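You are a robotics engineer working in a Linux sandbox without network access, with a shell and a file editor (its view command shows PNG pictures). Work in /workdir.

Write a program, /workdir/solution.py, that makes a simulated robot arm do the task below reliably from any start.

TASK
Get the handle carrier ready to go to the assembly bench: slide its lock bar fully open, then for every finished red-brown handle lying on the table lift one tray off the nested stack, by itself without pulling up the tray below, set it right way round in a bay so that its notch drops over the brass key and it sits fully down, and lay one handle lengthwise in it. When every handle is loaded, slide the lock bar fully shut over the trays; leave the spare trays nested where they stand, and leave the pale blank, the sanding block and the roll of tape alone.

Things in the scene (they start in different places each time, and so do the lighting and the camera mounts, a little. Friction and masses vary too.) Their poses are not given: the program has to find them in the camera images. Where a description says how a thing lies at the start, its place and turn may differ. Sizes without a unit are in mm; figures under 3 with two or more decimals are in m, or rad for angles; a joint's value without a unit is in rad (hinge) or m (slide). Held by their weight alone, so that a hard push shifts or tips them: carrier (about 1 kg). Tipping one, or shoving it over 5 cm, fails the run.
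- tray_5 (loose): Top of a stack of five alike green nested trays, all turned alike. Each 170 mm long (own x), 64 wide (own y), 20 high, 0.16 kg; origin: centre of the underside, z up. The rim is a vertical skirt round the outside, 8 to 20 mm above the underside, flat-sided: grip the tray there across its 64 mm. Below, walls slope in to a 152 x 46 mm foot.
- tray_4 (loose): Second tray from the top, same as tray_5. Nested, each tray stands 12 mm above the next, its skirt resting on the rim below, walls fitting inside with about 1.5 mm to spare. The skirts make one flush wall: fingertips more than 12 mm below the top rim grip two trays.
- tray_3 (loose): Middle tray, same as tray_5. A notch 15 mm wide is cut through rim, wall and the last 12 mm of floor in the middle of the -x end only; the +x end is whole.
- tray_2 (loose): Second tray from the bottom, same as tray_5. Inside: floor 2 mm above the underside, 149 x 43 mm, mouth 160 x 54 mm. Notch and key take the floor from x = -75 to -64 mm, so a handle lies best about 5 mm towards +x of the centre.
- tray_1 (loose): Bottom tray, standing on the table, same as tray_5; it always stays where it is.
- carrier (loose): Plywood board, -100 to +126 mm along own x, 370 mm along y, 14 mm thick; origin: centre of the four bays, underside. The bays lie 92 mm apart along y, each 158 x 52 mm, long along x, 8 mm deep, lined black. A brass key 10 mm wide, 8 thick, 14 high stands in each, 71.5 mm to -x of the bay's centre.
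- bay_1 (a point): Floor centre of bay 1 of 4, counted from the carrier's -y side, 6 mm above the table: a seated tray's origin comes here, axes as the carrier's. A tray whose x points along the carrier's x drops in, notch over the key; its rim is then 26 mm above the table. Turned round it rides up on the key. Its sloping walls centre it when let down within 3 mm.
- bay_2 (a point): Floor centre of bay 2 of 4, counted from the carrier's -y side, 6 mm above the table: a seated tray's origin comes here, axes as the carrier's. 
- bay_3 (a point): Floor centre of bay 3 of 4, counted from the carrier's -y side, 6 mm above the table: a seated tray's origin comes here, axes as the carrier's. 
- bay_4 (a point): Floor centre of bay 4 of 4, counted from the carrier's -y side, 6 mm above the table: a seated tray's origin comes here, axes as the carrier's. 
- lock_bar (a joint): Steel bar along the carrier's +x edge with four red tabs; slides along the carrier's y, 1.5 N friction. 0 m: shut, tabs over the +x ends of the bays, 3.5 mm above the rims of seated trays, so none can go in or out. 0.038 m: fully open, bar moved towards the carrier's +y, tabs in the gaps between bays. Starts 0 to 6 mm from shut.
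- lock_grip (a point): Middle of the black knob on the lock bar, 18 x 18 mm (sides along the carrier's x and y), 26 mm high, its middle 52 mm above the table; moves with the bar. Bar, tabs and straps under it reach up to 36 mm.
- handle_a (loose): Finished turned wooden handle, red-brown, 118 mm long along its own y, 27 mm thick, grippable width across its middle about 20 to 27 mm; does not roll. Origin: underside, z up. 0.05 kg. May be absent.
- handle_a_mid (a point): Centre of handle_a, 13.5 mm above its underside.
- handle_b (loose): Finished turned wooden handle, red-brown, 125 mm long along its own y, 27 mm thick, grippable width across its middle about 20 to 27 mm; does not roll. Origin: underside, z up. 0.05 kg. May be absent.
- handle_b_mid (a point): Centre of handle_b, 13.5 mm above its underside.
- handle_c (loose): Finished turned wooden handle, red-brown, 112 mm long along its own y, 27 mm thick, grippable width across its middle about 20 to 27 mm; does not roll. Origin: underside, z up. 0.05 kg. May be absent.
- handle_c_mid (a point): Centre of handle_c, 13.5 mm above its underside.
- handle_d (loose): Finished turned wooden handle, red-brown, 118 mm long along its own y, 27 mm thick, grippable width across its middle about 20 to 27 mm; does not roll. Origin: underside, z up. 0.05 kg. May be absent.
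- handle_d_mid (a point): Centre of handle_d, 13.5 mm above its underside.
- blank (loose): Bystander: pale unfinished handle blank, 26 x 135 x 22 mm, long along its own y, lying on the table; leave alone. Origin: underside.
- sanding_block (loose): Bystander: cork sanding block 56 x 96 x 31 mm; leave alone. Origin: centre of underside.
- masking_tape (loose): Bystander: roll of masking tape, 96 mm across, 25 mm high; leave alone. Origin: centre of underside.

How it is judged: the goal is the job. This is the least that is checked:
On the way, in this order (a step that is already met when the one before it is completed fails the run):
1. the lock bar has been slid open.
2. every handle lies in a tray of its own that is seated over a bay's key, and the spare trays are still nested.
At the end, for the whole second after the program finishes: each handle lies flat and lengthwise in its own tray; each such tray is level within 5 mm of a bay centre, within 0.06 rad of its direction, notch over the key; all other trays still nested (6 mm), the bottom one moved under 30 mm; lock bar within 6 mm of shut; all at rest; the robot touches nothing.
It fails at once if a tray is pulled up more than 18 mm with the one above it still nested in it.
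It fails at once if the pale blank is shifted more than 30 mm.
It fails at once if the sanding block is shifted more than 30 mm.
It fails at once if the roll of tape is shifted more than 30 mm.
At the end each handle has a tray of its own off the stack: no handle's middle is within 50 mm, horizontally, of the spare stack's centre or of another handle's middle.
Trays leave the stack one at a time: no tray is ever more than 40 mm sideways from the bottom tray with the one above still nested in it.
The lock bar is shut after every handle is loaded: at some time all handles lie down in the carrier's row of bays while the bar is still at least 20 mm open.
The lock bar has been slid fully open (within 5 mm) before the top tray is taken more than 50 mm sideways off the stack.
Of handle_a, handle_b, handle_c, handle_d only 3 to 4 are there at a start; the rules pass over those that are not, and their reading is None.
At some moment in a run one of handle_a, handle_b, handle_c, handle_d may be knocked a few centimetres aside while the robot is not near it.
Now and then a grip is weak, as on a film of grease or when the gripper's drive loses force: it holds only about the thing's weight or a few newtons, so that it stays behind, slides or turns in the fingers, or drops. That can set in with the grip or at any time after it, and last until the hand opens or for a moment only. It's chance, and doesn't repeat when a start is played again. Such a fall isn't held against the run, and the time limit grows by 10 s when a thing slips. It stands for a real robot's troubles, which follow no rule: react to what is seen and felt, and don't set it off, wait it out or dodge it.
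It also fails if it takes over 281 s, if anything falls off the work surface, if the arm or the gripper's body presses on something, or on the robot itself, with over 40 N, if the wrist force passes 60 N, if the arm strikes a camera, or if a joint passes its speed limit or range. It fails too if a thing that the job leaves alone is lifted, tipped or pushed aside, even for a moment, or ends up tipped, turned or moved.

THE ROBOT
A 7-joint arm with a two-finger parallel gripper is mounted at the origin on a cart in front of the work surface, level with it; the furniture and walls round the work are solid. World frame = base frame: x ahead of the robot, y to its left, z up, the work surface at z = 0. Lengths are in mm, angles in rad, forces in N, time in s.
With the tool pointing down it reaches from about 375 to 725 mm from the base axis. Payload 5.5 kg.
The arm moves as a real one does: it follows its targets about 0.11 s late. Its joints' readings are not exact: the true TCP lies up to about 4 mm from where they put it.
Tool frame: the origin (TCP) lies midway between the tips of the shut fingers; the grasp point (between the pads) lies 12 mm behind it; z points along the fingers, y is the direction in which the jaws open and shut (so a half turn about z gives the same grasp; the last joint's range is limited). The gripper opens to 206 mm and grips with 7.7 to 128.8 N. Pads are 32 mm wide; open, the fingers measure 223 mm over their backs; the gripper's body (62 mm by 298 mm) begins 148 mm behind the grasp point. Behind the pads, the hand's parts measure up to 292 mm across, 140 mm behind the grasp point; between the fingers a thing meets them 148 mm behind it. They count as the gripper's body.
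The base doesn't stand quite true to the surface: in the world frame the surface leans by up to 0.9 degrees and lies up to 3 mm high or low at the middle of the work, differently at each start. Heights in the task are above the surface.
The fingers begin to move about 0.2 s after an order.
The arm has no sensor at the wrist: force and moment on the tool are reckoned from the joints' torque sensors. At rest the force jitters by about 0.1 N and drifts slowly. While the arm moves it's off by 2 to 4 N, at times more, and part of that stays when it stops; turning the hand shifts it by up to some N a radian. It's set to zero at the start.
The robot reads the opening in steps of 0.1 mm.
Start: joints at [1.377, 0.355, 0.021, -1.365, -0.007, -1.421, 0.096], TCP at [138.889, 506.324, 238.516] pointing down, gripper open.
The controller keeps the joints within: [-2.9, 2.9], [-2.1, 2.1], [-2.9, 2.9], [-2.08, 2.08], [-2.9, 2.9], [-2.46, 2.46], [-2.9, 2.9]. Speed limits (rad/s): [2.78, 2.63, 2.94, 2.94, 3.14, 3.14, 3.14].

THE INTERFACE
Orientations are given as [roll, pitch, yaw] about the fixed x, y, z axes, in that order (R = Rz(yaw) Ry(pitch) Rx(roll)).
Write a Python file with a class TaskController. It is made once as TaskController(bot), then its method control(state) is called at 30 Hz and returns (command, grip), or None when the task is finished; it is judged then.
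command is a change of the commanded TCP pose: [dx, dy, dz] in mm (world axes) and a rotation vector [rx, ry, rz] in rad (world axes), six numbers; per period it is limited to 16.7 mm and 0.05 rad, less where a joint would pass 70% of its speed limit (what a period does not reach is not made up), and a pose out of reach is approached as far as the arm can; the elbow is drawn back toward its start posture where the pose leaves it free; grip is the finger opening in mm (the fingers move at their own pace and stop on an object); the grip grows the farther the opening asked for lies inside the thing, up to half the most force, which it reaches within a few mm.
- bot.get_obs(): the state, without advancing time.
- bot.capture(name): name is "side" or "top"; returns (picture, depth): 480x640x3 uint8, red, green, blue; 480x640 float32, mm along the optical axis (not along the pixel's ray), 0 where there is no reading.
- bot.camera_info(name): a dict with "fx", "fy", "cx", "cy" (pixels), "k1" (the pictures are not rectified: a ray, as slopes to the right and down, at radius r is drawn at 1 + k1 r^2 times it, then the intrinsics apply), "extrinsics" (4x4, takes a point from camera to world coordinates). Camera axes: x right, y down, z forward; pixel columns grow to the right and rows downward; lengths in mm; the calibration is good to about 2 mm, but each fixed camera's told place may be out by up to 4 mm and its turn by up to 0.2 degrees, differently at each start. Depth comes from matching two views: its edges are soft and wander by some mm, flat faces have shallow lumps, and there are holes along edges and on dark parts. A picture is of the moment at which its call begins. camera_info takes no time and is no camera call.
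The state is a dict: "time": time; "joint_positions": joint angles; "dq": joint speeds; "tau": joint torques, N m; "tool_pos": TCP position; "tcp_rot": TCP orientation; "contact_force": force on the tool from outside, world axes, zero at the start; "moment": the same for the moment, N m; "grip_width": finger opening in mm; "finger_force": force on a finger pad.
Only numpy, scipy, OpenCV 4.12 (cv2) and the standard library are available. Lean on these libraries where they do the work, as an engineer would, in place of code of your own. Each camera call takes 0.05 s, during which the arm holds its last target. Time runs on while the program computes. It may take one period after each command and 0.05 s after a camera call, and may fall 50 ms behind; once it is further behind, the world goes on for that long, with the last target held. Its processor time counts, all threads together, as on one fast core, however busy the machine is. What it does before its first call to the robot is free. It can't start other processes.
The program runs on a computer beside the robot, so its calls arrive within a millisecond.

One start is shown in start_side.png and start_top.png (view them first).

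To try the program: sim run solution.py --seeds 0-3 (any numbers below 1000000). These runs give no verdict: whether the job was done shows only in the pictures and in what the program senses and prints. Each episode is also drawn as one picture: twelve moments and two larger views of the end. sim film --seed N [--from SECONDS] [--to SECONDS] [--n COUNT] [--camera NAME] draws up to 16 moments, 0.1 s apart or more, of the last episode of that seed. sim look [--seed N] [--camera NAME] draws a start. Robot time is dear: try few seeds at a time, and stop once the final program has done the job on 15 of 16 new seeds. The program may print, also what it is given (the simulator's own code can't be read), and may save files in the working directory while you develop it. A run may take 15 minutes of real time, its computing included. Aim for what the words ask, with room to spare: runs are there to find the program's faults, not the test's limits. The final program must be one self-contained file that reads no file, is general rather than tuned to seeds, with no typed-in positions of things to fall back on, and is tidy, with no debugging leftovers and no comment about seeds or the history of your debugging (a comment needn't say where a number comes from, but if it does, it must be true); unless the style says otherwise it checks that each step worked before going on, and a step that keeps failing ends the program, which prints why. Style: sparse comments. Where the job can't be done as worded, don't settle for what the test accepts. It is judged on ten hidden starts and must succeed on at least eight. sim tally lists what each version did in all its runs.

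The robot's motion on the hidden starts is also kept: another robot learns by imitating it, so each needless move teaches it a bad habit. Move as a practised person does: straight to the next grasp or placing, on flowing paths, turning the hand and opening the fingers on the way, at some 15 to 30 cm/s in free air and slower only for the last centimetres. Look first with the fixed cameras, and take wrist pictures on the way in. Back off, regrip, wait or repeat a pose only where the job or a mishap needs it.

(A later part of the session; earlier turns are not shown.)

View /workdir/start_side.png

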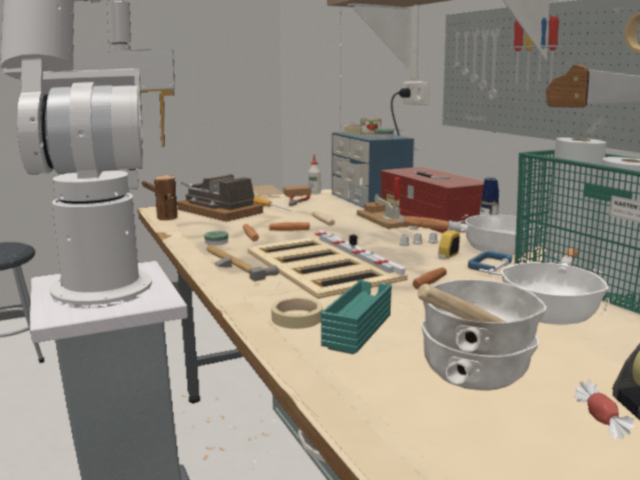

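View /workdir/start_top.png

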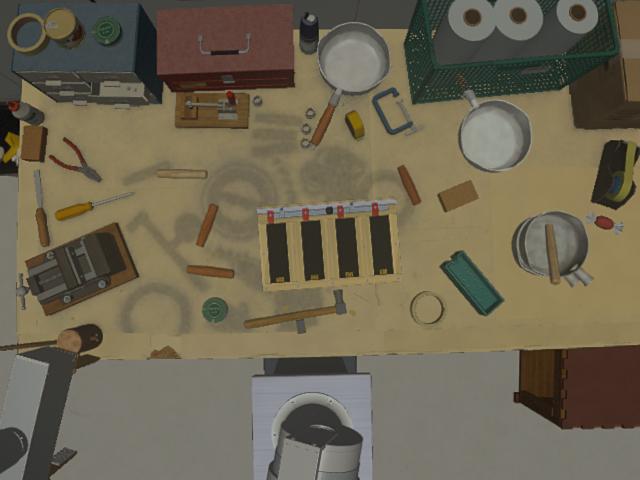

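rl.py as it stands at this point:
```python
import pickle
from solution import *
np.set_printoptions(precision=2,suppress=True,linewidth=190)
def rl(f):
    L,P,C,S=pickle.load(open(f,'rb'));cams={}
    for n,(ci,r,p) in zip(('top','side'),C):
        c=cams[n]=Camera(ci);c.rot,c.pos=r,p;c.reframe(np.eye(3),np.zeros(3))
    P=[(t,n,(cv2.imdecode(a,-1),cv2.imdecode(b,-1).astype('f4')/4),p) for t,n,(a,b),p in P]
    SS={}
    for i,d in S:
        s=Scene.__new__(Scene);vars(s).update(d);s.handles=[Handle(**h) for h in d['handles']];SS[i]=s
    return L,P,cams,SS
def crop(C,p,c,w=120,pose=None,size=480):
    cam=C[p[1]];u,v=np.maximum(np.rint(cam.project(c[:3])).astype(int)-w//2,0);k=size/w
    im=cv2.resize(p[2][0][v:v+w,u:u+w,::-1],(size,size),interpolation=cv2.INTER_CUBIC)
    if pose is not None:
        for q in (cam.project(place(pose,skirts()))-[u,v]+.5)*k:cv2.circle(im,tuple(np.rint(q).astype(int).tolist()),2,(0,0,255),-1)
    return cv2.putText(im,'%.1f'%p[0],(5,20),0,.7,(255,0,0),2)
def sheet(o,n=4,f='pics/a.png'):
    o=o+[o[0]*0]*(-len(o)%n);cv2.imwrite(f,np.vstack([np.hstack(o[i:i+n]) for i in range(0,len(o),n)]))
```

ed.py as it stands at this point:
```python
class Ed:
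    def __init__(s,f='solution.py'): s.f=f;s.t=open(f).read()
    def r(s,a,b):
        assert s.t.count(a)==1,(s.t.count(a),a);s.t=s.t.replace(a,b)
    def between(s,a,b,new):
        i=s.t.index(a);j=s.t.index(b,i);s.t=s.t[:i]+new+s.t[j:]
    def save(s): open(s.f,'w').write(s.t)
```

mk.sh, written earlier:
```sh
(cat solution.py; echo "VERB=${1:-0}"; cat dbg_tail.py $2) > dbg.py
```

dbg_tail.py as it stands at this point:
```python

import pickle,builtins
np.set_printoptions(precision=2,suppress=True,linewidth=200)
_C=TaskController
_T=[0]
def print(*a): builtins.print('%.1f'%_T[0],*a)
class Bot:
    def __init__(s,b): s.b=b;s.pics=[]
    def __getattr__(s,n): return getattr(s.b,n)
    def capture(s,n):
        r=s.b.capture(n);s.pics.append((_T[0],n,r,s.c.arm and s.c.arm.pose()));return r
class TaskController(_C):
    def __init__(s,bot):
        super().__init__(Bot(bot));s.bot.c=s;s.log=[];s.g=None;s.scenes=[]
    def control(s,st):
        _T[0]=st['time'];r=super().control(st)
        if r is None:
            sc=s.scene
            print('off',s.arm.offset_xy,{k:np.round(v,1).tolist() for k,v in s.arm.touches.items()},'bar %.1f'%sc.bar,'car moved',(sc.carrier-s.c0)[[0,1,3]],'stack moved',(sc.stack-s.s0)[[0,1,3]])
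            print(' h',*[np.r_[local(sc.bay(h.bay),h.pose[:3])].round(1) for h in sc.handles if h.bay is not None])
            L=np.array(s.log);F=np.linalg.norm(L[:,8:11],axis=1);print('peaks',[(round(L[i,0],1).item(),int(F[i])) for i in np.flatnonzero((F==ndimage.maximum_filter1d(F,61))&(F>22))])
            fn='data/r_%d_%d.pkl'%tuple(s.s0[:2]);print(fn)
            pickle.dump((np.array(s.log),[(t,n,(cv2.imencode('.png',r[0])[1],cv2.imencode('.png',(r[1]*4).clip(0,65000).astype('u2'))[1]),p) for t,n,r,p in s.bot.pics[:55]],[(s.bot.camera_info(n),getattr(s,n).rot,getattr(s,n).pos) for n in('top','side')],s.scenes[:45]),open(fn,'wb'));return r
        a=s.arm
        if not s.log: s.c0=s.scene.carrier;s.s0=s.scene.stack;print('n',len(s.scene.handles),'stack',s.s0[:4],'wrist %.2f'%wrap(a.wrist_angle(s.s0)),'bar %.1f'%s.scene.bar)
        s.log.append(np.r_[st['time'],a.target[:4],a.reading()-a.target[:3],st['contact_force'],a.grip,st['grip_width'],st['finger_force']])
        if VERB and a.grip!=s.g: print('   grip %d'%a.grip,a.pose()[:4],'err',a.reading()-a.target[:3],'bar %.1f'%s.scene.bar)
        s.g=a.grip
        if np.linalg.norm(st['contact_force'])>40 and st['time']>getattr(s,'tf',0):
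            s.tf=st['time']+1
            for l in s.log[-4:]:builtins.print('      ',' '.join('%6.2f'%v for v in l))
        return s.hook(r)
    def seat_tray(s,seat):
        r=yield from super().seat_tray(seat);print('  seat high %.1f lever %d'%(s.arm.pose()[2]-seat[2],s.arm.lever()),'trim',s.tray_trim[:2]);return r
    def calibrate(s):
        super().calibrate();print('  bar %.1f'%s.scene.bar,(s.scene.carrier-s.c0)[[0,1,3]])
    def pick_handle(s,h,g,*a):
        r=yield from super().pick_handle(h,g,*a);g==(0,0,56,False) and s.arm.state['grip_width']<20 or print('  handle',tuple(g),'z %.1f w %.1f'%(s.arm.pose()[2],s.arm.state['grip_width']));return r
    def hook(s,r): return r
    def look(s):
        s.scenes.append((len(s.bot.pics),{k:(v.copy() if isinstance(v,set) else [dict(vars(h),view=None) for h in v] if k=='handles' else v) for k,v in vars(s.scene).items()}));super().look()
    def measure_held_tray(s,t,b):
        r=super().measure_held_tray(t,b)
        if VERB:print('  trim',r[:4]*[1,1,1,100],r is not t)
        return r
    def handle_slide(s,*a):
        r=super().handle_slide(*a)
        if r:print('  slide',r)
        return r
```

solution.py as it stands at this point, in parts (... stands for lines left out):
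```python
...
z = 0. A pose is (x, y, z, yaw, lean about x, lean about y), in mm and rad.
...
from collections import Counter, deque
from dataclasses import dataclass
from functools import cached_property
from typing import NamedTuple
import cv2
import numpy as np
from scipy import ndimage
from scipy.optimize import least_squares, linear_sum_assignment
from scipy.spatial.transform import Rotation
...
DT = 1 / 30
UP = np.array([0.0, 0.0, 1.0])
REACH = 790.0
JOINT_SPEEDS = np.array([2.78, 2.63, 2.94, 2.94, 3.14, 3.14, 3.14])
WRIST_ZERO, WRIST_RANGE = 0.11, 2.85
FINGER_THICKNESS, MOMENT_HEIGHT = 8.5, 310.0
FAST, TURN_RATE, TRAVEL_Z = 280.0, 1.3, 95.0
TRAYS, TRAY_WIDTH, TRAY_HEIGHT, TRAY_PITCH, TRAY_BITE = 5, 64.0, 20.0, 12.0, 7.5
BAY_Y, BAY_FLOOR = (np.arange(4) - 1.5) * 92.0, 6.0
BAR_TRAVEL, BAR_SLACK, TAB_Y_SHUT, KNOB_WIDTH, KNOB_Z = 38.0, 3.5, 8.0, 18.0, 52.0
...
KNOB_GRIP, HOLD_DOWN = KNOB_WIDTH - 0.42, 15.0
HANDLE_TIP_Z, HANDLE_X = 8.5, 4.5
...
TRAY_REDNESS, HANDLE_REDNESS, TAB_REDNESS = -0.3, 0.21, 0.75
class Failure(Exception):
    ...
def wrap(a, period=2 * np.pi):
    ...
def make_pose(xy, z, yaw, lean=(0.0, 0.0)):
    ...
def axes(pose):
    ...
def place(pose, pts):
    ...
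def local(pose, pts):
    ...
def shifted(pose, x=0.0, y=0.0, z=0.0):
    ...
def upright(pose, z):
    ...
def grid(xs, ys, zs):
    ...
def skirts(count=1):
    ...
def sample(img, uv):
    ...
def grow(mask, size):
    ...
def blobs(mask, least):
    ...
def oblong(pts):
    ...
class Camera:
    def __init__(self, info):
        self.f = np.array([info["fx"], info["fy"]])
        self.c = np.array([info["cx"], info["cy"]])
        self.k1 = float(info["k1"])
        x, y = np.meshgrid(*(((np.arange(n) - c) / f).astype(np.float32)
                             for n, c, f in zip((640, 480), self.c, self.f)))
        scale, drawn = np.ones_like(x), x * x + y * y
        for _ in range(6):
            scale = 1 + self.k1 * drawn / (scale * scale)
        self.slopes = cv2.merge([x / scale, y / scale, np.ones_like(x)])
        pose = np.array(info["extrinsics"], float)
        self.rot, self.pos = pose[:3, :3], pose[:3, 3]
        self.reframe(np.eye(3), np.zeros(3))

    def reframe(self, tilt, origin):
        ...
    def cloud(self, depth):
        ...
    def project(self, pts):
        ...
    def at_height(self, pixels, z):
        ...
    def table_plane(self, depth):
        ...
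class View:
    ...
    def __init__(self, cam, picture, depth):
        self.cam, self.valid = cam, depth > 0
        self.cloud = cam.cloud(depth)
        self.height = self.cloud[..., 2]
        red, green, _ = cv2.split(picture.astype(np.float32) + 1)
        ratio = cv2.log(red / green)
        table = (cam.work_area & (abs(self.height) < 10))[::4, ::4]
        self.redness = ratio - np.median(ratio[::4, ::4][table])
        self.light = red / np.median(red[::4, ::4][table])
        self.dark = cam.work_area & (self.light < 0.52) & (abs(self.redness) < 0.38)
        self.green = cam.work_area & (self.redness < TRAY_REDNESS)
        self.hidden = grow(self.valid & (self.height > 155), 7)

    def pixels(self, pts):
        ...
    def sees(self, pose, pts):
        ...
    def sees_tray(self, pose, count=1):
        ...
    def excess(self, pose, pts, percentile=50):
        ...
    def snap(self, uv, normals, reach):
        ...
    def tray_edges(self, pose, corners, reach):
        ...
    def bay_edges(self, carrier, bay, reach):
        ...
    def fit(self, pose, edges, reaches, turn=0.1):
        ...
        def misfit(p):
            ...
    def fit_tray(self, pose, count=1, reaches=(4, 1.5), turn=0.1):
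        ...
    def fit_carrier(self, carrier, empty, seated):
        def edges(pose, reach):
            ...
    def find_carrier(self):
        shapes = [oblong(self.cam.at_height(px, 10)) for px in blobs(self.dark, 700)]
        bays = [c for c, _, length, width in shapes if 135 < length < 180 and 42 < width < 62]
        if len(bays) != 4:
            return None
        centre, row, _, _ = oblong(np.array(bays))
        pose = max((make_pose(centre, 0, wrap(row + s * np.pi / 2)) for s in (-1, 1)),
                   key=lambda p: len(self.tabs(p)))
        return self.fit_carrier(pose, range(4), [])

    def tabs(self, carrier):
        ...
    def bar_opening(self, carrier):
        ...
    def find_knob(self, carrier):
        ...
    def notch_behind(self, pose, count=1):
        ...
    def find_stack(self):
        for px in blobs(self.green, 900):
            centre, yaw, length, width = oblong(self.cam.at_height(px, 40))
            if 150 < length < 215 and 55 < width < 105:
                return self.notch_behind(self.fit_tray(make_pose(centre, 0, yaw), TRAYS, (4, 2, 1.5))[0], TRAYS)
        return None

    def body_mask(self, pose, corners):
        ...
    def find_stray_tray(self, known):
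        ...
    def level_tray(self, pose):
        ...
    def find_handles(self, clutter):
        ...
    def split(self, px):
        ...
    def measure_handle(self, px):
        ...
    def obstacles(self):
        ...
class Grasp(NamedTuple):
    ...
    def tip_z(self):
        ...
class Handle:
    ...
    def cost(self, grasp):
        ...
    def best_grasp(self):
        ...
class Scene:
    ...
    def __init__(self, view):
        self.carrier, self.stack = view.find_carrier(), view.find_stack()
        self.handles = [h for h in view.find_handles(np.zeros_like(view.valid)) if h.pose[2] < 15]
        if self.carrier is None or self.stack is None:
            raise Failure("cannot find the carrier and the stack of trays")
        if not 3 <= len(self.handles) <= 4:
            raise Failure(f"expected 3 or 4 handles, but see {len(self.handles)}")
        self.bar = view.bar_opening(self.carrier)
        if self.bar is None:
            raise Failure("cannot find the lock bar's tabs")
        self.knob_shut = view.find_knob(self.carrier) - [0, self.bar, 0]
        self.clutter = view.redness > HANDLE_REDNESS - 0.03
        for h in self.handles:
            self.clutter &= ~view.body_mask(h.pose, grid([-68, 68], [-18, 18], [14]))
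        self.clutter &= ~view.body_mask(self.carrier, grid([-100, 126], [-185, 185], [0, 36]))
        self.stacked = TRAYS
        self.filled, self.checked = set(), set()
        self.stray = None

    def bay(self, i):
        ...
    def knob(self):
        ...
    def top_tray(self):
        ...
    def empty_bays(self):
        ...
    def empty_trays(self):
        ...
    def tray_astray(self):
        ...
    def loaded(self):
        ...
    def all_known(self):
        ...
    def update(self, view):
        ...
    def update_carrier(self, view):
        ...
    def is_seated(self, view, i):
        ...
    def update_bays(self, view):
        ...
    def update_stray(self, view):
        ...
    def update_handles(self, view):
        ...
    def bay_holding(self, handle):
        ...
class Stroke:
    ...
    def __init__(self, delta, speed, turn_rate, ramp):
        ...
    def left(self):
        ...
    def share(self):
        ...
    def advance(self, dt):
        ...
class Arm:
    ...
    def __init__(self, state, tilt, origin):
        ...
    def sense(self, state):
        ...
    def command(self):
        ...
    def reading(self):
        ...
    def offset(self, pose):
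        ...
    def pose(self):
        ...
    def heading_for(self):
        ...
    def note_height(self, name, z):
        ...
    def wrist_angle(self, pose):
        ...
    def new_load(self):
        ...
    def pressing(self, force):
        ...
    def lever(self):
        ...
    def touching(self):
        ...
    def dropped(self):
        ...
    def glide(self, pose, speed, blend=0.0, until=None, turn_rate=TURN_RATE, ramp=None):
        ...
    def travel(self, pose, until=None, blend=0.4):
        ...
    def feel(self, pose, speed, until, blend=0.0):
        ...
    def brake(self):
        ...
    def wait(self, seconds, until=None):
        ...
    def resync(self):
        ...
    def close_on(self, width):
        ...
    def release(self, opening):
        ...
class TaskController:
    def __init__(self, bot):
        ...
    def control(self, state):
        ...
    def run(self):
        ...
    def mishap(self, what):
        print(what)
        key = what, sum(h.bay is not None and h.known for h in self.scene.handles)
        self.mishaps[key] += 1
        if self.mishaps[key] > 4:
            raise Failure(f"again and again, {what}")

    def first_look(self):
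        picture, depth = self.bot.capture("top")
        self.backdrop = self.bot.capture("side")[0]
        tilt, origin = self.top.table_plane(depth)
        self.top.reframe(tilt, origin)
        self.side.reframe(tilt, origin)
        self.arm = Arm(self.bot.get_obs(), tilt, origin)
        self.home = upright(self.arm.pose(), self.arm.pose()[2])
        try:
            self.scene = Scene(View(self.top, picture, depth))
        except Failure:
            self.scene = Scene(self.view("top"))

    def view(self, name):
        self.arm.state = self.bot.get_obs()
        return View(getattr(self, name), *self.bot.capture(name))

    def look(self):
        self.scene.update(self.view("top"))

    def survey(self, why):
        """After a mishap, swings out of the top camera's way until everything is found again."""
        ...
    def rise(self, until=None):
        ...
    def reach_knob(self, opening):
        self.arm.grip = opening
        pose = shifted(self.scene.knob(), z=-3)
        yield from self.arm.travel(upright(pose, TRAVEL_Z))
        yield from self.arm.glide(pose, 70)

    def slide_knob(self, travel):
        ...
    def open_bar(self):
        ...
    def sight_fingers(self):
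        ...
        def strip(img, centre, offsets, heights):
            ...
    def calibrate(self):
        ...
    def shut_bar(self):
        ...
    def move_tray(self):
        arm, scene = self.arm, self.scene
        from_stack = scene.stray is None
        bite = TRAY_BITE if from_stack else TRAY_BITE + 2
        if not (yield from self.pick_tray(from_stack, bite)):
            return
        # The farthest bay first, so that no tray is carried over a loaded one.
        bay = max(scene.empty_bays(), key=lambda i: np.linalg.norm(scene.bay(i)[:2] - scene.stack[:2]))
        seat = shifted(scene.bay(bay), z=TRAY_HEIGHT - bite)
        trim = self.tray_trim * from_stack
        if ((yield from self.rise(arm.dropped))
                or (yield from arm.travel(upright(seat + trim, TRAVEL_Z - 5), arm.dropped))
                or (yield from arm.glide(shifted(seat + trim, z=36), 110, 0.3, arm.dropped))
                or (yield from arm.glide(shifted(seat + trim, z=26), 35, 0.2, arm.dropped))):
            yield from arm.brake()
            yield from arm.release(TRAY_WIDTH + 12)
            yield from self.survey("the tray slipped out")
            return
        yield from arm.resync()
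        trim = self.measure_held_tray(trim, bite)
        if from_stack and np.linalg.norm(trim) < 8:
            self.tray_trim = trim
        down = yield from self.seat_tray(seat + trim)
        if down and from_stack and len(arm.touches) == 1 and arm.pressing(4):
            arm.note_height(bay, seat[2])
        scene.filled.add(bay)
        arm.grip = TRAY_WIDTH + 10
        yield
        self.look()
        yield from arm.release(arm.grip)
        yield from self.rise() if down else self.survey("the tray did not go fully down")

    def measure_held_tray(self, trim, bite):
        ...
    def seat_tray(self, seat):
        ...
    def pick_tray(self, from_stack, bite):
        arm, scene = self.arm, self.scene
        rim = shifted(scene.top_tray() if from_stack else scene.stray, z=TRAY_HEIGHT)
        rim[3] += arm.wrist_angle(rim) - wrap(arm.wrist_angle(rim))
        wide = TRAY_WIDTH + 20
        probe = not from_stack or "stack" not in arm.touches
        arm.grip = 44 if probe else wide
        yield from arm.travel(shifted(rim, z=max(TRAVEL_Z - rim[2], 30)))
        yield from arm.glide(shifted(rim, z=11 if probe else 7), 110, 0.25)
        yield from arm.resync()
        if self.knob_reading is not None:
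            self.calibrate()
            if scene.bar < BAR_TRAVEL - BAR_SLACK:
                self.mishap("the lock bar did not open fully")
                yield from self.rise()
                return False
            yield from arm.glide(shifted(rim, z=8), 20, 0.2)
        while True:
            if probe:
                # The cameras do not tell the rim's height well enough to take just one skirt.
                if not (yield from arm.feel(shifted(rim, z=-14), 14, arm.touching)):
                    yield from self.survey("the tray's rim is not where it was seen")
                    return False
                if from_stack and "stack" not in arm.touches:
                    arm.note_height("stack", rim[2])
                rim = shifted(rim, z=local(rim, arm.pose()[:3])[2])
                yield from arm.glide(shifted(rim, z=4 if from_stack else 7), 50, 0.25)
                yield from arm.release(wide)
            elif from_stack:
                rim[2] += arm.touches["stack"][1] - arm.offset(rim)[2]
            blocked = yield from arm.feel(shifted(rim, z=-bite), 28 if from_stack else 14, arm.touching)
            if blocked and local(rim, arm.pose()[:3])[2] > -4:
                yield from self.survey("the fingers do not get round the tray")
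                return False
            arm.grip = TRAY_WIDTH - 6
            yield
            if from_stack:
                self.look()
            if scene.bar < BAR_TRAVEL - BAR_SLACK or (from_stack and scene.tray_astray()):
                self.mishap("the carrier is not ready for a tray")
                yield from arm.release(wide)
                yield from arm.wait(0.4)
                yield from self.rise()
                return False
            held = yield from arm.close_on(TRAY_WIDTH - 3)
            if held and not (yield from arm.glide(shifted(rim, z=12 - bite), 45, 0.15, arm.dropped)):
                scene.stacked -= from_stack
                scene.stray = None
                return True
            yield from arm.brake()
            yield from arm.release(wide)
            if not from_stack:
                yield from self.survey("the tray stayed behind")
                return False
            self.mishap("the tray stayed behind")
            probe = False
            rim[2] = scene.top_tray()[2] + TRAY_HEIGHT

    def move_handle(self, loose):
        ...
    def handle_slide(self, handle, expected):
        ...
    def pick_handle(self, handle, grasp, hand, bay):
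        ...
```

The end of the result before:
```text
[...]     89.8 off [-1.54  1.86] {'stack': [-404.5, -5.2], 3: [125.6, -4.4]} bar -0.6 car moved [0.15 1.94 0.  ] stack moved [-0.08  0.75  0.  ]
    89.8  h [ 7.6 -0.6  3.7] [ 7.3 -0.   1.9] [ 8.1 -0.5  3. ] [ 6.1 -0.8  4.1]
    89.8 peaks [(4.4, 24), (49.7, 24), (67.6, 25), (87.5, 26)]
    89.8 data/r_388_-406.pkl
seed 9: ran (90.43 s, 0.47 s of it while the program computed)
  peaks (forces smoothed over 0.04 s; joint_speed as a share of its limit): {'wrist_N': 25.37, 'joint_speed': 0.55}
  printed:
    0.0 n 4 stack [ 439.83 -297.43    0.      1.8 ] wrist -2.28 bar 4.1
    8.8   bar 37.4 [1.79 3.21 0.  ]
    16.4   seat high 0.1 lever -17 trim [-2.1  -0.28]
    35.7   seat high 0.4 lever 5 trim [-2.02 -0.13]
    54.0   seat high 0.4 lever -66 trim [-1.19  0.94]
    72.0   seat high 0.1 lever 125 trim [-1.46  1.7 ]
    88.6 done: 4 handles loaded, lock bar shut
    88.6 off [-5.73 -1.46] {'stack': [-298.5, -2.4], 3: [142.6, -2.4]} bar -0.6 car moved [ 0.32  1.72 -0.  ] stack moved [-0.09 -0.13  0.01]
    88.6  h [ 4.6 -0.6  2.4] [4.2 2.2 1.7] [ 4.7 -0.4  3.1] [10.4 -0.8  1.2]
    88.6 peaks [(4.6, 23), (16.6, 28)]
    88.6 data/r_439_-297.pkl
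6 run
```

```bash
cd /workdir; python3 - <<'E'
from rl import *
o=[]
L,P,C,S=rl('data/r_393_-262.pkl')
for i in S:
  if 33<P[i][0]:
    o.append(crop(C,P[i],[500,220,10],220));v=View(C['top'],*P[i][2]);print(P[i][0],[(h.pose[:4],int(h.length)) for h in v.find_handles(S[i].clutter)])
o.append(crop(C,P[-1],S[i].bay(2),100))
sheet(o)
L=rl('data/r_388_-406.pkl')[0];R=L[:,1:4]+L[:,5:8];t=np.arange(0,45,.2);R=np.array([np.interp(t,L[:,0],r) for r in R.T]).T
print((np.linalg.norm(np.diff(R,axis=0),axis=1)*5).astype(int))
E
```

View /workdir/pics/a.png

```text
36.9667 [(array([422.02, 418.2 ,   0.  ,   2.96]), 117)]
41.4167 [(array([560.9 , 214.58,   9.46,   3.07]), 115)]
45.7833 []
50.1 [(array([560.81, 214.58,   9.75,   3.07]), 115), (array([552.53, 123.38,  10.03,   3.07]), 117), (array([499.57, 357.57,   0.  ,   3.08]), 125)]
55.6 [(array([499.45, 356.91,   0.  ,   3.08]), 125)]
60.0833 [(array([563.11, 114.22,   7.67,   3.08]), 117), (array([559.71, 214.47,  10.6 ,   3.07]), 117)]
64.4833 []
67.1667 [(array([545.77,  30.73,   8.33,   3.08]), 123)]
71.0167 [(array([563.11, 113.45,  10.44,   3.09]), 117), (array([548.01,  30.09,   8.8 ,   3.08]), 122)]
[  0   5 131 253 283 278 277 276 280 278 278 287 291 281 229 108  79  76  60  11   3   2   1  13  29  40  40  38  23  10   4   5  50 131  83 200 285 280 278 278 279 280 268 193  59  55  16
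  15  15  13   9   6  16   6   4  16  21  25   4   2   6  45  67  82 224 278 280 278 278 278 276 282 265 170  91 107  45  22  41  33  15  13  12   7  16   5  19 106 155  89 135 252 286 281
 287 276 279 279 267 179  78 135  76  15  20  19  16  29  28   4   2  12  59 131 157  84 131 247 285 279 279 279 278 277 259 179  94 115  47  40  21  26  20  13  10   1   2  22 137 150  77
 162 273 281 277 278 280 279 280 292 220  80  99  53  24  31   9   5   5  41  45  87  82 202 275 281 277 277 277 275 241 117 102  82  26  33  38  23  11  14   9   7   2   8  11 104 157  95
 111 234 287 281 279 246 126 100 140  44  12  18  19  19  31  21   2   4  27  71 154 140  66 177 271 283 278 274 207  72 115  59  43  22  26  22]
```

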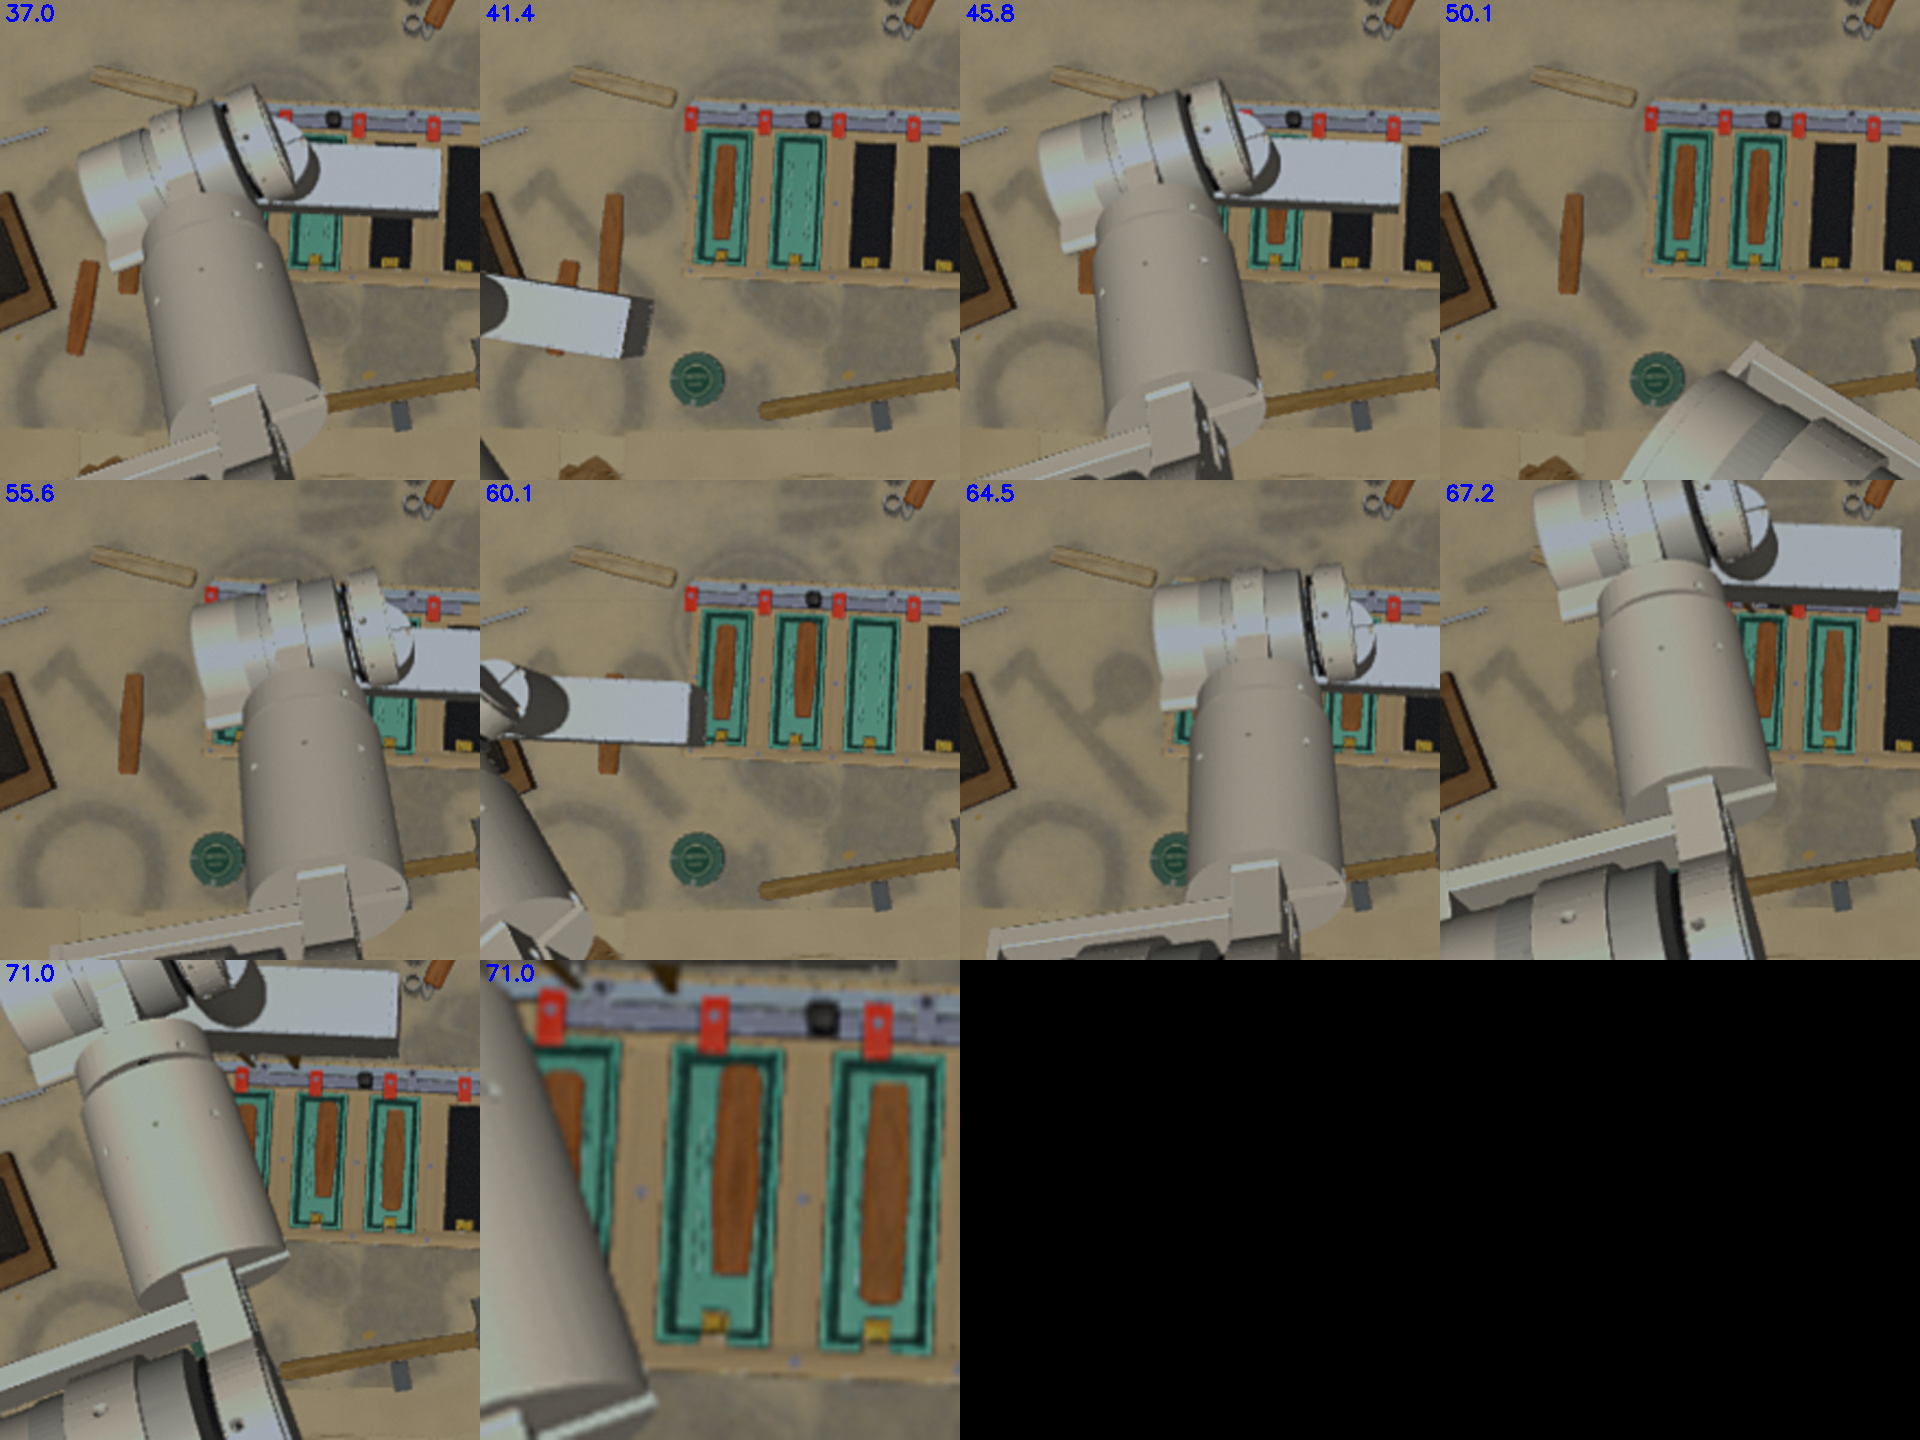

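```bash
cd /workdir; python3 - <<'E'
from ed import Ed
e=Ed()
e.r('''        self.k1 = float(info["k1"])
''','''        self.k1, self.depth_scale = float(info["k1"]), 1.0
''')
e.r("self.cloud = cam.cloud(depth)","self.cloud = cam.cloud(depth * cam.depth_scale)")
e.r("    def tabs(",'''    def scale(self, carrier):
        """True size over measured size, from the spacing of the bays."""
        ys = [local(carrier, place(self.fit_carrier(carrier, [bay], []), [0, BAY_Y[bay], 0]))[1] for bay in range(4)]
        return float(np.clip(1 / np.polyfit(BAY_Y, ys, 1)[0], 0.993, 1.007))

    def tabs(''')
e.between("    def first_look","    def view(",'''    def first_look(self):
        top = self.top
        self.backdrop = self.bot.capture("side")[0]
        picture, depth = self.bot.capture("top")
        tilt, origin = top.table_plane(depth)
        top.reframe(tilt, origin)
        view = View(top, picture, depth)
        top.depth_scale = view.scale(view.find_carrier())
        nearer = (1 - top.depth_scale) * top.pos[2] * UP
        top.reframe(np.eye(3), nearer)
        origin = origin + tilt @ nearer
        self.side.reframe(tilt, origin)
        self.scene = Scene(View(top, picture, depth))
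        self.arm = Arm(self.bot.get_obs(), tilt, origin)
        self.home = self.arm.pose()

''')
e.r('''        if len(bays) != 4:
            return None''','''        if len(bays) != 4:
            raise Failure("cannot find the carrier's four bays")''')
e.r('''(4, 2, 1.5))[0], TRAYS)
        return None''','''(4, 2, 1.5))[0], TRAYS)
        raise Failure("cannot find the stack of trays")''')
e.between("        if self.carrier is None or","        if not 3 <=","")
e.r("arm.glide(pose, 70)","arm.glide(pose, 70, 0.15)")
e.r("pose = shifted(self.scene.knob(), z=-3)","pose = shifted(self.scene.knob(), z=-4)")
e.r("np.linalg.norm(trim) < 8","np.linalg.norm(trim) < 10")
e.r("wide = TRAY_WIDTH + 20","wide = TRAY_WIDTH + 24")
e.save()
E
cat > inj.py <<'E'
_D=TaskController
class TaskController(_D):
    t0=1e9;rng=None
    def plan(s,kind,lo,hi):
        s.rng=s.rng or np.random.default_rng(int(s.s0[0]*1)+SALT);s.n=getattr(s,'n',Counter())
        if s.n[kind]<2 and s.rng.random()<.6:
            s.n[kind]+=1;s.t0=_T[0]+s.rng.uniform(lo,hi);print('INJECT',kind,'at %.1f'%s.t0)
    def pick_tray(s,*a):
        if not a[0]:print('  stray',s.scene.stray)
        r=yield from super().pick_tray(*a)
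        if r and a[0]:s.plan('tray',0,2.6)
        return r
    def pick_handle(s,*a):
        if a[0].pose[2]:print('  raised',a[0].pose)
        r=yield from super().pick_handle(*a)
        if r:s.plan('handle',.3,2.4)
        return r
    def hook(s,r):
        return (r[0],r[1]+14) if s.t0<_T[0]<s.t0+.2 else r
SALT=0
E
cat solution.py > exp.py; cat >> exp.py <<'E'
_C=TaskController
class TaskController(_C):
    def run(s):
        s.first_look();c=s.scene;np.set_printoptions(precision=2,suppress=True)
        print('wrist %.2f'%wrap(s.arm.wrist_angle(c.stack)),c.stack[:2],c.carrier[[0,1,3]],'%.4f %.1f'%(s.top.depth_scale,c.bar),[(int(h.length),int(np.hypot(*h.pose[:2])),h.best_grasp()[::2]) for h in c.handles])
        return;yield
E
sim run exp.py --seeds 20-43 | grep -E "^seed.*:|wrist -?[0-9]|giving|Error" | grep -v drawn | paste - - | sed 's/ran.*s)//' ; sh mk.sh 0 inj.py; sim run dbg.py --seeds 10-13 | grep -v drawn
```

```text
seed 20: ran (1.48 s, 0.08 s of it while the program computed)	    giving up: expected 3 or 4 handles, but see 2
seed 21: ran (1.54 s, 0.14 s of it while the program computed)	    wrist -2.44 [ 503.99 -292.23] [544.83  42.6   -0.12] 1.0030 4.8 [(112, 699, (0, 56)), (117, 713, (0, 56)), (123, 557, (0, 56))]
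seed 22: ran (1.49 s, 0.09 s of it while the program computed)	    wrist -1.02 [ 553.24 -443.49] [551.96 -27.83   0.04] 0.9957 2.7 [(111, 698, (0, 56)), (117, 599, (0, 56)), (123, 584, (0, 56)), (118, 550, (0, 56))]
seed 23: ran (1.53 s, 0.13 s of it while the program computed)	    wrist 0.87 [ 409.86 -353.58] [598.41  21.23  -0.12] 0.9990 3.2 [(124, 656, (0, 56)), (112, 655, (0, 56)), (116, 556, (0, 56)), (118, 474, (0, 56))]
seed 24: ran (1.48 s, 0.08 s of it while the program computed)	    wrist 1.41 [ 369.44 -450.32] [583.9   48.43   0.  ] 0.9934 4.6 [(117, 629, (0, 56)), (123, 646, (0, 56)), (118, 577, (0, 56)), (112, 532, (0, 56))]
seed 25: ran (1.47 s, 0.07 s of it while the program computed)	    wrist -1.04 [ 378.65 -312.8 ] [513.92 -28.38  -0.04] 0.9930 2.3 [(116, 706, (0, 56)), (123, 653, (0, 56)), (118, 545, (0, 56))]
seed 26: ran (1.52 s, 0.12 s of it while the program computed)	    wrist -3.00 [ 405.63 -372.54] [479.36 -55.77   0.06] 0.9993 3.9 [(116, 642, (0, 56)), (118, 661, (0, 56)), (110, 566, (0, 56)), (124, 543, (0, 56))]
seed 27: ran (1.47 s, 0.07 s of it while the program computed)	    wrist -0.17 [ 495.19 -288.09] [596.58  50.11  -0.05] 1.0007 4.8 [(118, 676, (0, 56)), (111, 717, (0, 56)), (117, 650, (0, 56)), (125, 691, (0, 56))]
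seed 28: ran (1.47 s, 0.07 s of it while the program computed)	    wrist 2.83 [ 481.44 -402.06] [571.46 -79.35   0.12] 0.9942 5.4 [(110, 675, (0, 56)), (117, 671, (0, 56)), (124, 555, (0, 56))]
seed 29: ran (1.47 s, 0.07 s of it while the program computed)	    wrist 2.79 [ 388.06 -423.98] [557.8   -3.33  -0.07] 1.0025 5.8 [(118, 649, (0, 56)), (116, 680, (0, 56)), (123, 667, (0, 56)), (111, 596, (0, 56))]
seed 30: ran (1.47 s, 0.07 s of it while the program computed)	    wrist 2.51 [ 349.16 -278.22] [573.53  29.14   0.03] 0.9996 3.9 [(112, 668, (0, 56)), (116, 602, (0, 56)), (117, 623, (0, 56)), (124, 519, (0, 56))]
seed 31: ran (1.47 s, 0.07 s of it while the program computed)	    wrist 2.74 [ 378.49 -435.26] [478.5  -14.71  -0.01] 0.9953 3.4 [(118, 689, (0, 56)), (111, 542, (0, 56)), (117, 597, (14, 56))]
seed 32: ran (1.48 s, 0.08 s of it while the program computed)	    wrist -3.04 [ 354.06 -423.79] [562.41 130.48  -0.05] 0.9978 4.4 [(120, 641, (0, 56)), (118, 653, (0, 56)), (112, 500, (0, 56))]
seed 33: ran (1.48 s, 0.08 s of it while the program computed)	    wrist 0.05 [ 336.23 -331.98] [581.81  50.96  -0.08] 0.9973 0.9 [(123, 683, (28, 56)), (117, 643, (0, 56)), (119, 608, (0, 56))]
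seed 34: ran (1.47 s, 0.07 s of it while the program computed)	    wrist -1.37 [ 405.64 -240.76] [605.17 -42.01   0.05] 0.9939 1.6 [(117, 682, (0, 56)), (111, 623, (0, 56)), (124, 541, (0, 56))]
seed 35: ran (1.48 s, 0.08 s of it while the program computed)	    wrist -1.09 [ 381.44 -413.94] [592.23  33.22   0.13] 0.9939 0.8 [(110, 618, (0, 56)), (117, 655, (0, 56)), (124, 534, (0, 56)), (117, 524, (0, 56))]
seed 36: ran (1.48 s, 0.08 s of it while the program computed)	    wrist -2.17 [ 483.28 -412.61] [504.21 -53.75  -0.03] 0.9960 0.8 [(112, 689, (-14, 56)), (124, 556, (0, 56)), (118, 559, (0, 56))]
seed 37: ran (1.48 s, 0.08 s of it while the program computed)	    wrist -2.28 [ 393.75 -287.23] [594.57 -39.84   0.06] 0.9979 1.9 [(118, 691, (0, 56)), (111, 639, (0, 56)), (124, 525, (0, 56))]
seed 38: ran (1.47 s, 0.07 s of it while the program computed)	    wrist -1.61 [ 362.82 -323.82] [506.95 -23.06   0.04] 0.9943 1.6 [(110, 628, (0, 56)), (117, 613, (-28, 46)), (117, 557, (0, 56)), (124, 561, (0, 56))]
seed 39: ran (1.48 s, 0.08 s of it while the program computed)	    wrist 1.28 [ 472.37 -371.34] [593.36  30.74  -0.06] 0.9937 2.4 [(117, 645, (0, 56)), (118, 672, (0, 56)), (113, 531, (0, 56))]
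seed 40: ran (1.5 s, 0.1 s of it while the program computed)	    wrist -2.38 [ 367.47 -435.05] [497.88 -34.94  -0.14] 0.9971 4.6 [(116, 686, (0, 56)), (115, 645, (0, 56)), (111, 531, (0, 56))]
seed 41: ran (1.48 s, 0.08 s of it while the program computed)	    wrist -0.33 [ 487.86 -465.88] [549.94 -17.98   0.1 ] 0.9973 -0.0 [(100, 702, (0, 56)), (116, 611, (0, 56)), (111, 638, (0, 56)), (117, 504, (0, 56))]
seed 42: ran (1.48 s, 0.08 s of it while the program computed)	    wrist 2.74 [ 434.53 -415.1 ] [ 490.22 -120.31    0.06] 0.9964 3.8 [(116, 687, (0, 56)), (109, 685, (0, 56)), (124, 569, (0, 56)), (116, 581, (0, 56))]
seed 43: ran (1.47 s, 0.07 s of it while the program computed)	    wrist 2.01 [ 363.23 -317.15] [598.71 -86.28   0.1 ] 1.0000 3.1 [(117, 677, (0, 56)), (113, 699, (0, 56)), (125, 573, (0, 56)), (118, 592, (0, 56))]
seed 10: stopped at 75.47 s: the force at the wrist passed 60 N (75.47 s, 0.08 s of it while the program computed)
  peaks (forces smoothed over 0.04 s; joint_speed as a share of its limit): {'wrist_N': 63.56, 'joint_speed': 0.33}
  printed:
    0.0 n 4 stack [ 434.61 -344.62    0.     -0.9 ] wrist 0.34 bar 2.5
    8.9   bar 36.9 [2.2  3.95 0.01]
    12.1 INJECT tray at 13.8
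    15.0 the tray slipped out
    16.9   stray [548.08  61.13  14.72  -0.35   0.     0.  ]
            20.52 545.47  58.85  32.80  -0.35   0.10   0.63  -2.02  -0.04   1.68  11.55  44.00  43.98   4.95
            20.55 545.47  58.85  32.93  -0.35   0.11   0.61  -2.39  -3.24   4.41  36.48  44.00  43.98  17.48
            20.58 545.47  58.85  33.24  -0.35   0.11   0.62  -2.72  -4.80   4.35  38.41  44.00  43.98  18.10
            20.62 545.47  58.85  33.76  -0.35   0.13   0.62  -3.25  -6.47   4.69  40.44  44.00  43.98  19.10
    27.5   seat high -2.4 lever 3 trim [0. 0.]
    32.7 INJECT handle at 34.1
    34.9 the handle slipped out
    36.8   raised [617.05 -85.71  27.87  -2.55   0.07  -0.1 ]
    41.4 INJECT handle at 42.1
    42.9 the handle slipped out
    44.8   raised [615.63 -71.33  23.11  -2.67   0.12  -0.23]
    49.4   handle (0, 0, 56, False) z 30.5 w 20.8
    58.5 INJECT tray at 59.6
    60.8 the tray slipped out
    62.6   stray [ 495.4  -144.05    7.78   -0.52    0.26   -0.08]
    73.0   seat high 2.5 lever 9 trim [0. 0.]
    73.9   raised [353.43 649.4    8.17   1.81   0.     0.  ]
            75.33 444.98 408.41  88.10   0.09  10.64 -31.87   3.46   1.03   0.03  -0.32 148.85 148.84   0.00
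            75.37 441.36 417.01  87.94   0.09  10.57 -31.96   3.42   0.62   0.63   0.24 148.85 148.84   0.00
            75.40 437.73 425.61  87.78   0.10  10.51 -32.04   3.41   0.39  -0.48   0.32 148.85 148.84   0.00
            75.43 434.11 434.21  87.63   0.10  10.71 -32.79   3.45  22.96 -44.01  12.44 148.85 148.62  39.16
seed 11: stopped at 96.03 s: the force at the wrist passed 60 N (96.03 s, 0.08 s of it while the program computed)
  peaks (forces smoothed over 0.04 s; joint_speed as a share of its limit): {'wrist_N': 65.58, 'joint_speed': 0.6}
  printed:
    0.0 n 4 stack [ 338.28 -321.54    0.      2.08] wrist -2.73 bar 1.8
    8.8   bar 37.2 [1.03 1.8  0.  ]
    16.6   seat high 0.6 lever -12 trim [-2.43  0.68]
    30.0 INJECT tray at 31.6
    32.8 the tray slipped out
    34.6   stray [ 454.48 -109.22   15.91    0.47    0.      0.  ]
            38.08 456.27 -108.87  28.98   0.47   0.15   0.39   2.23  -1.46   0.86   1.59  44.00  43.98   0.00
            38.12 456.27 -108.87  28.52   0.47   0.14   0.38   2.23  -1.53   0.82   1.92  44.00  43.98   0.14
            38.15 456.27 -108.87  32.34   0.47   0.13   0.38  -2.02  -3.16   2.68  19.11  44.00  43.98   8.82
            38.18 456.27 -108.87  32.47   0.47   0.15   0.37  -2.36  -5.61   6.02  48.84  44.00  43.98  23.79
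    44.6   seat high 1.0 lever 37 trim [-2.43  0.68]
    57.9 INJECT tray at 60.1
    61.3 the tray slipped out
    67.3 INJECT handle at 69.1
    69.9 the handle slipped out
    72.0   raised [525.02  17.64  22.11   2.68   0.     0.  ]
    75.8   handle (14, 0, 37, False) z 29.8 w 27.1
    88.9   seat high 0.5 lever -1 trim [-2.43  0.68]
            88.85 467.54 -192.45  15.93  -0.14   0.07   0.42   0.23   1.55  -0.41   2.87  58.00  63.34  64.39
            88.88 467.54 -192.45  15.93  -0.14  -0.06   0.46  -0.02   2.07  -0.51   6.13  74.00  63.34  64.40
            88.92 467.54 -192.45  15.93  -0.14  -0.07   0.44  -0.20   1.50   1.26  18.07  74.00  63.34  64.41
            89.00 467.54 -192.45  15.93  -0.14  -0.04   0.40  -0.39  -6.19   6.03  42.47  74.00  63.34  64.41
    93.2 INJECT handle at 95.5
seed 12: ran (125.96 s, 0.68 s of it while the program computed)
  peaks (forces smoothed over 0.04 s; joint_speed as a share of its limit): {'wrist_N': 27.41, 'joint_speed': 0.31}
  printed:
    0.0 n 4 stack [ 333.52 -405.44    0.     -3.05] wrist 2.28 bar 4.7
    9.2   bar 37.5 [1.94 5.92 0.  ]
    17.7   seat high -1.7 lever -33 trim [-0.25  0.55]
    32.5 INJECT tray at 34.6
    35.8 the tray slipped out
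    37.5   stray [452.36 -83.28  18.43  -0.9    0.     0.  ]
    46.8 an end of the tray catches
    48.1 an end of the tray catches
    49.3   seat high 5.0 lever 12 trim [-0.25  0.55]
    49.7 the tray did not go fully down
    70.0   seat high 1.6 lever 149 trim [-0.25  0.55]
    84.7 INJECT tray at 86.8
    88.0 the tray slipped out
    90.4   stray [ 421.54 -241.19    7.03   -1.03    0.08    0.05]
    100.4   seat high 3.5 lever 21 trim [-0.25  0.55]
    105.9 INJECT handle at 106.9
    107.8 the handle slipped out
    112.9   handle (0, 0, 56, False) z 7.5 w 27.0
    124.0 done: 4 handles loaded, lock bar shut
    124.0 off [-2.36 -4.19] {'stack': [-409.2, -1.5], 3: [118.9, -3.2]} bar 0.4 car moved [-2.31  6.52  0.01] stack moved [-0.08 -0.51  0.  ]
    124.0  h [ 6.9 -0.7  1. ] [ 7.9 -0.7  3.8] [ 6.7 -0.2  3.2] [ 5.8 -1.9 -6. ]
    124.0 peaks [(4.3, 28), (59.7, 23), (100.5, 35), (121.1, 30), (122.4, 28)]
    124.0 data/r_333_-405.pkl
seed 13: ran (123.75 s, 0.72 s of it while the program computed)
  peaks (forces smoothed over 0.04 s; joint_speed as a share of its limit): {'wrist_N': 26.87, 'joint_speed': 0.38}
  printed:
    0.0 n 4 stack [ 546.91 -272.58    0.     -0.06] wrist -0.29 bar 0.6
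    8.4   bar 37.2 [3.73 5.   0.  ]
    16.5   seat high -0.5 lever -4 trim [-0.9   0.03]
    22.1 INJECT handle at 23.2
    24.1 the handle slipped out
    30.6 INJECT handle at 32.4
    33.2 the handle slipped out
    48.1 the tray slipped out
    55.2 INJECT tray at 56.4
    57.5 the tray slipped out
    59.4   stray [578.74 -51.93  15.31   0.02   0.1    0.06]
    68.6 an end of the tray catches
    69.8 an end of the tray catches
    71.1 an end of the tray catches
    71.9   seat high 13.4 lever -82 trim [-0.9   0.03]
    72.2 the tray did not go fully down
    90.0   seat high 1.1 lever -10 trim [0.27 1.03]
    106.5   seat high 1.1 lever -228 trim [0.27 1.03]
    121.8 done: 4 handles loaded, lock bar shut
    121.8 off [-9.01 -2.5 ] {'stack': [-274.7, -5.6], 3: [160.1, -6.1]} bar 0.1 car moved [ 5.88  5.93 -0.  ] stack moved [-1.34  0.07  0.  ]
    121.8  h [ 4.4 -0.4  2.2] [ 5.8 -0.7  3.1] [ 7.3 -1.   3.2] [7.6 9.5 0.2]
    121.8 peaks [(4.6, 25), (6.1, 26), (69.9, 22), (119.0, 28)]
    121.8 data/r_546_-272.pkl
4 run
```

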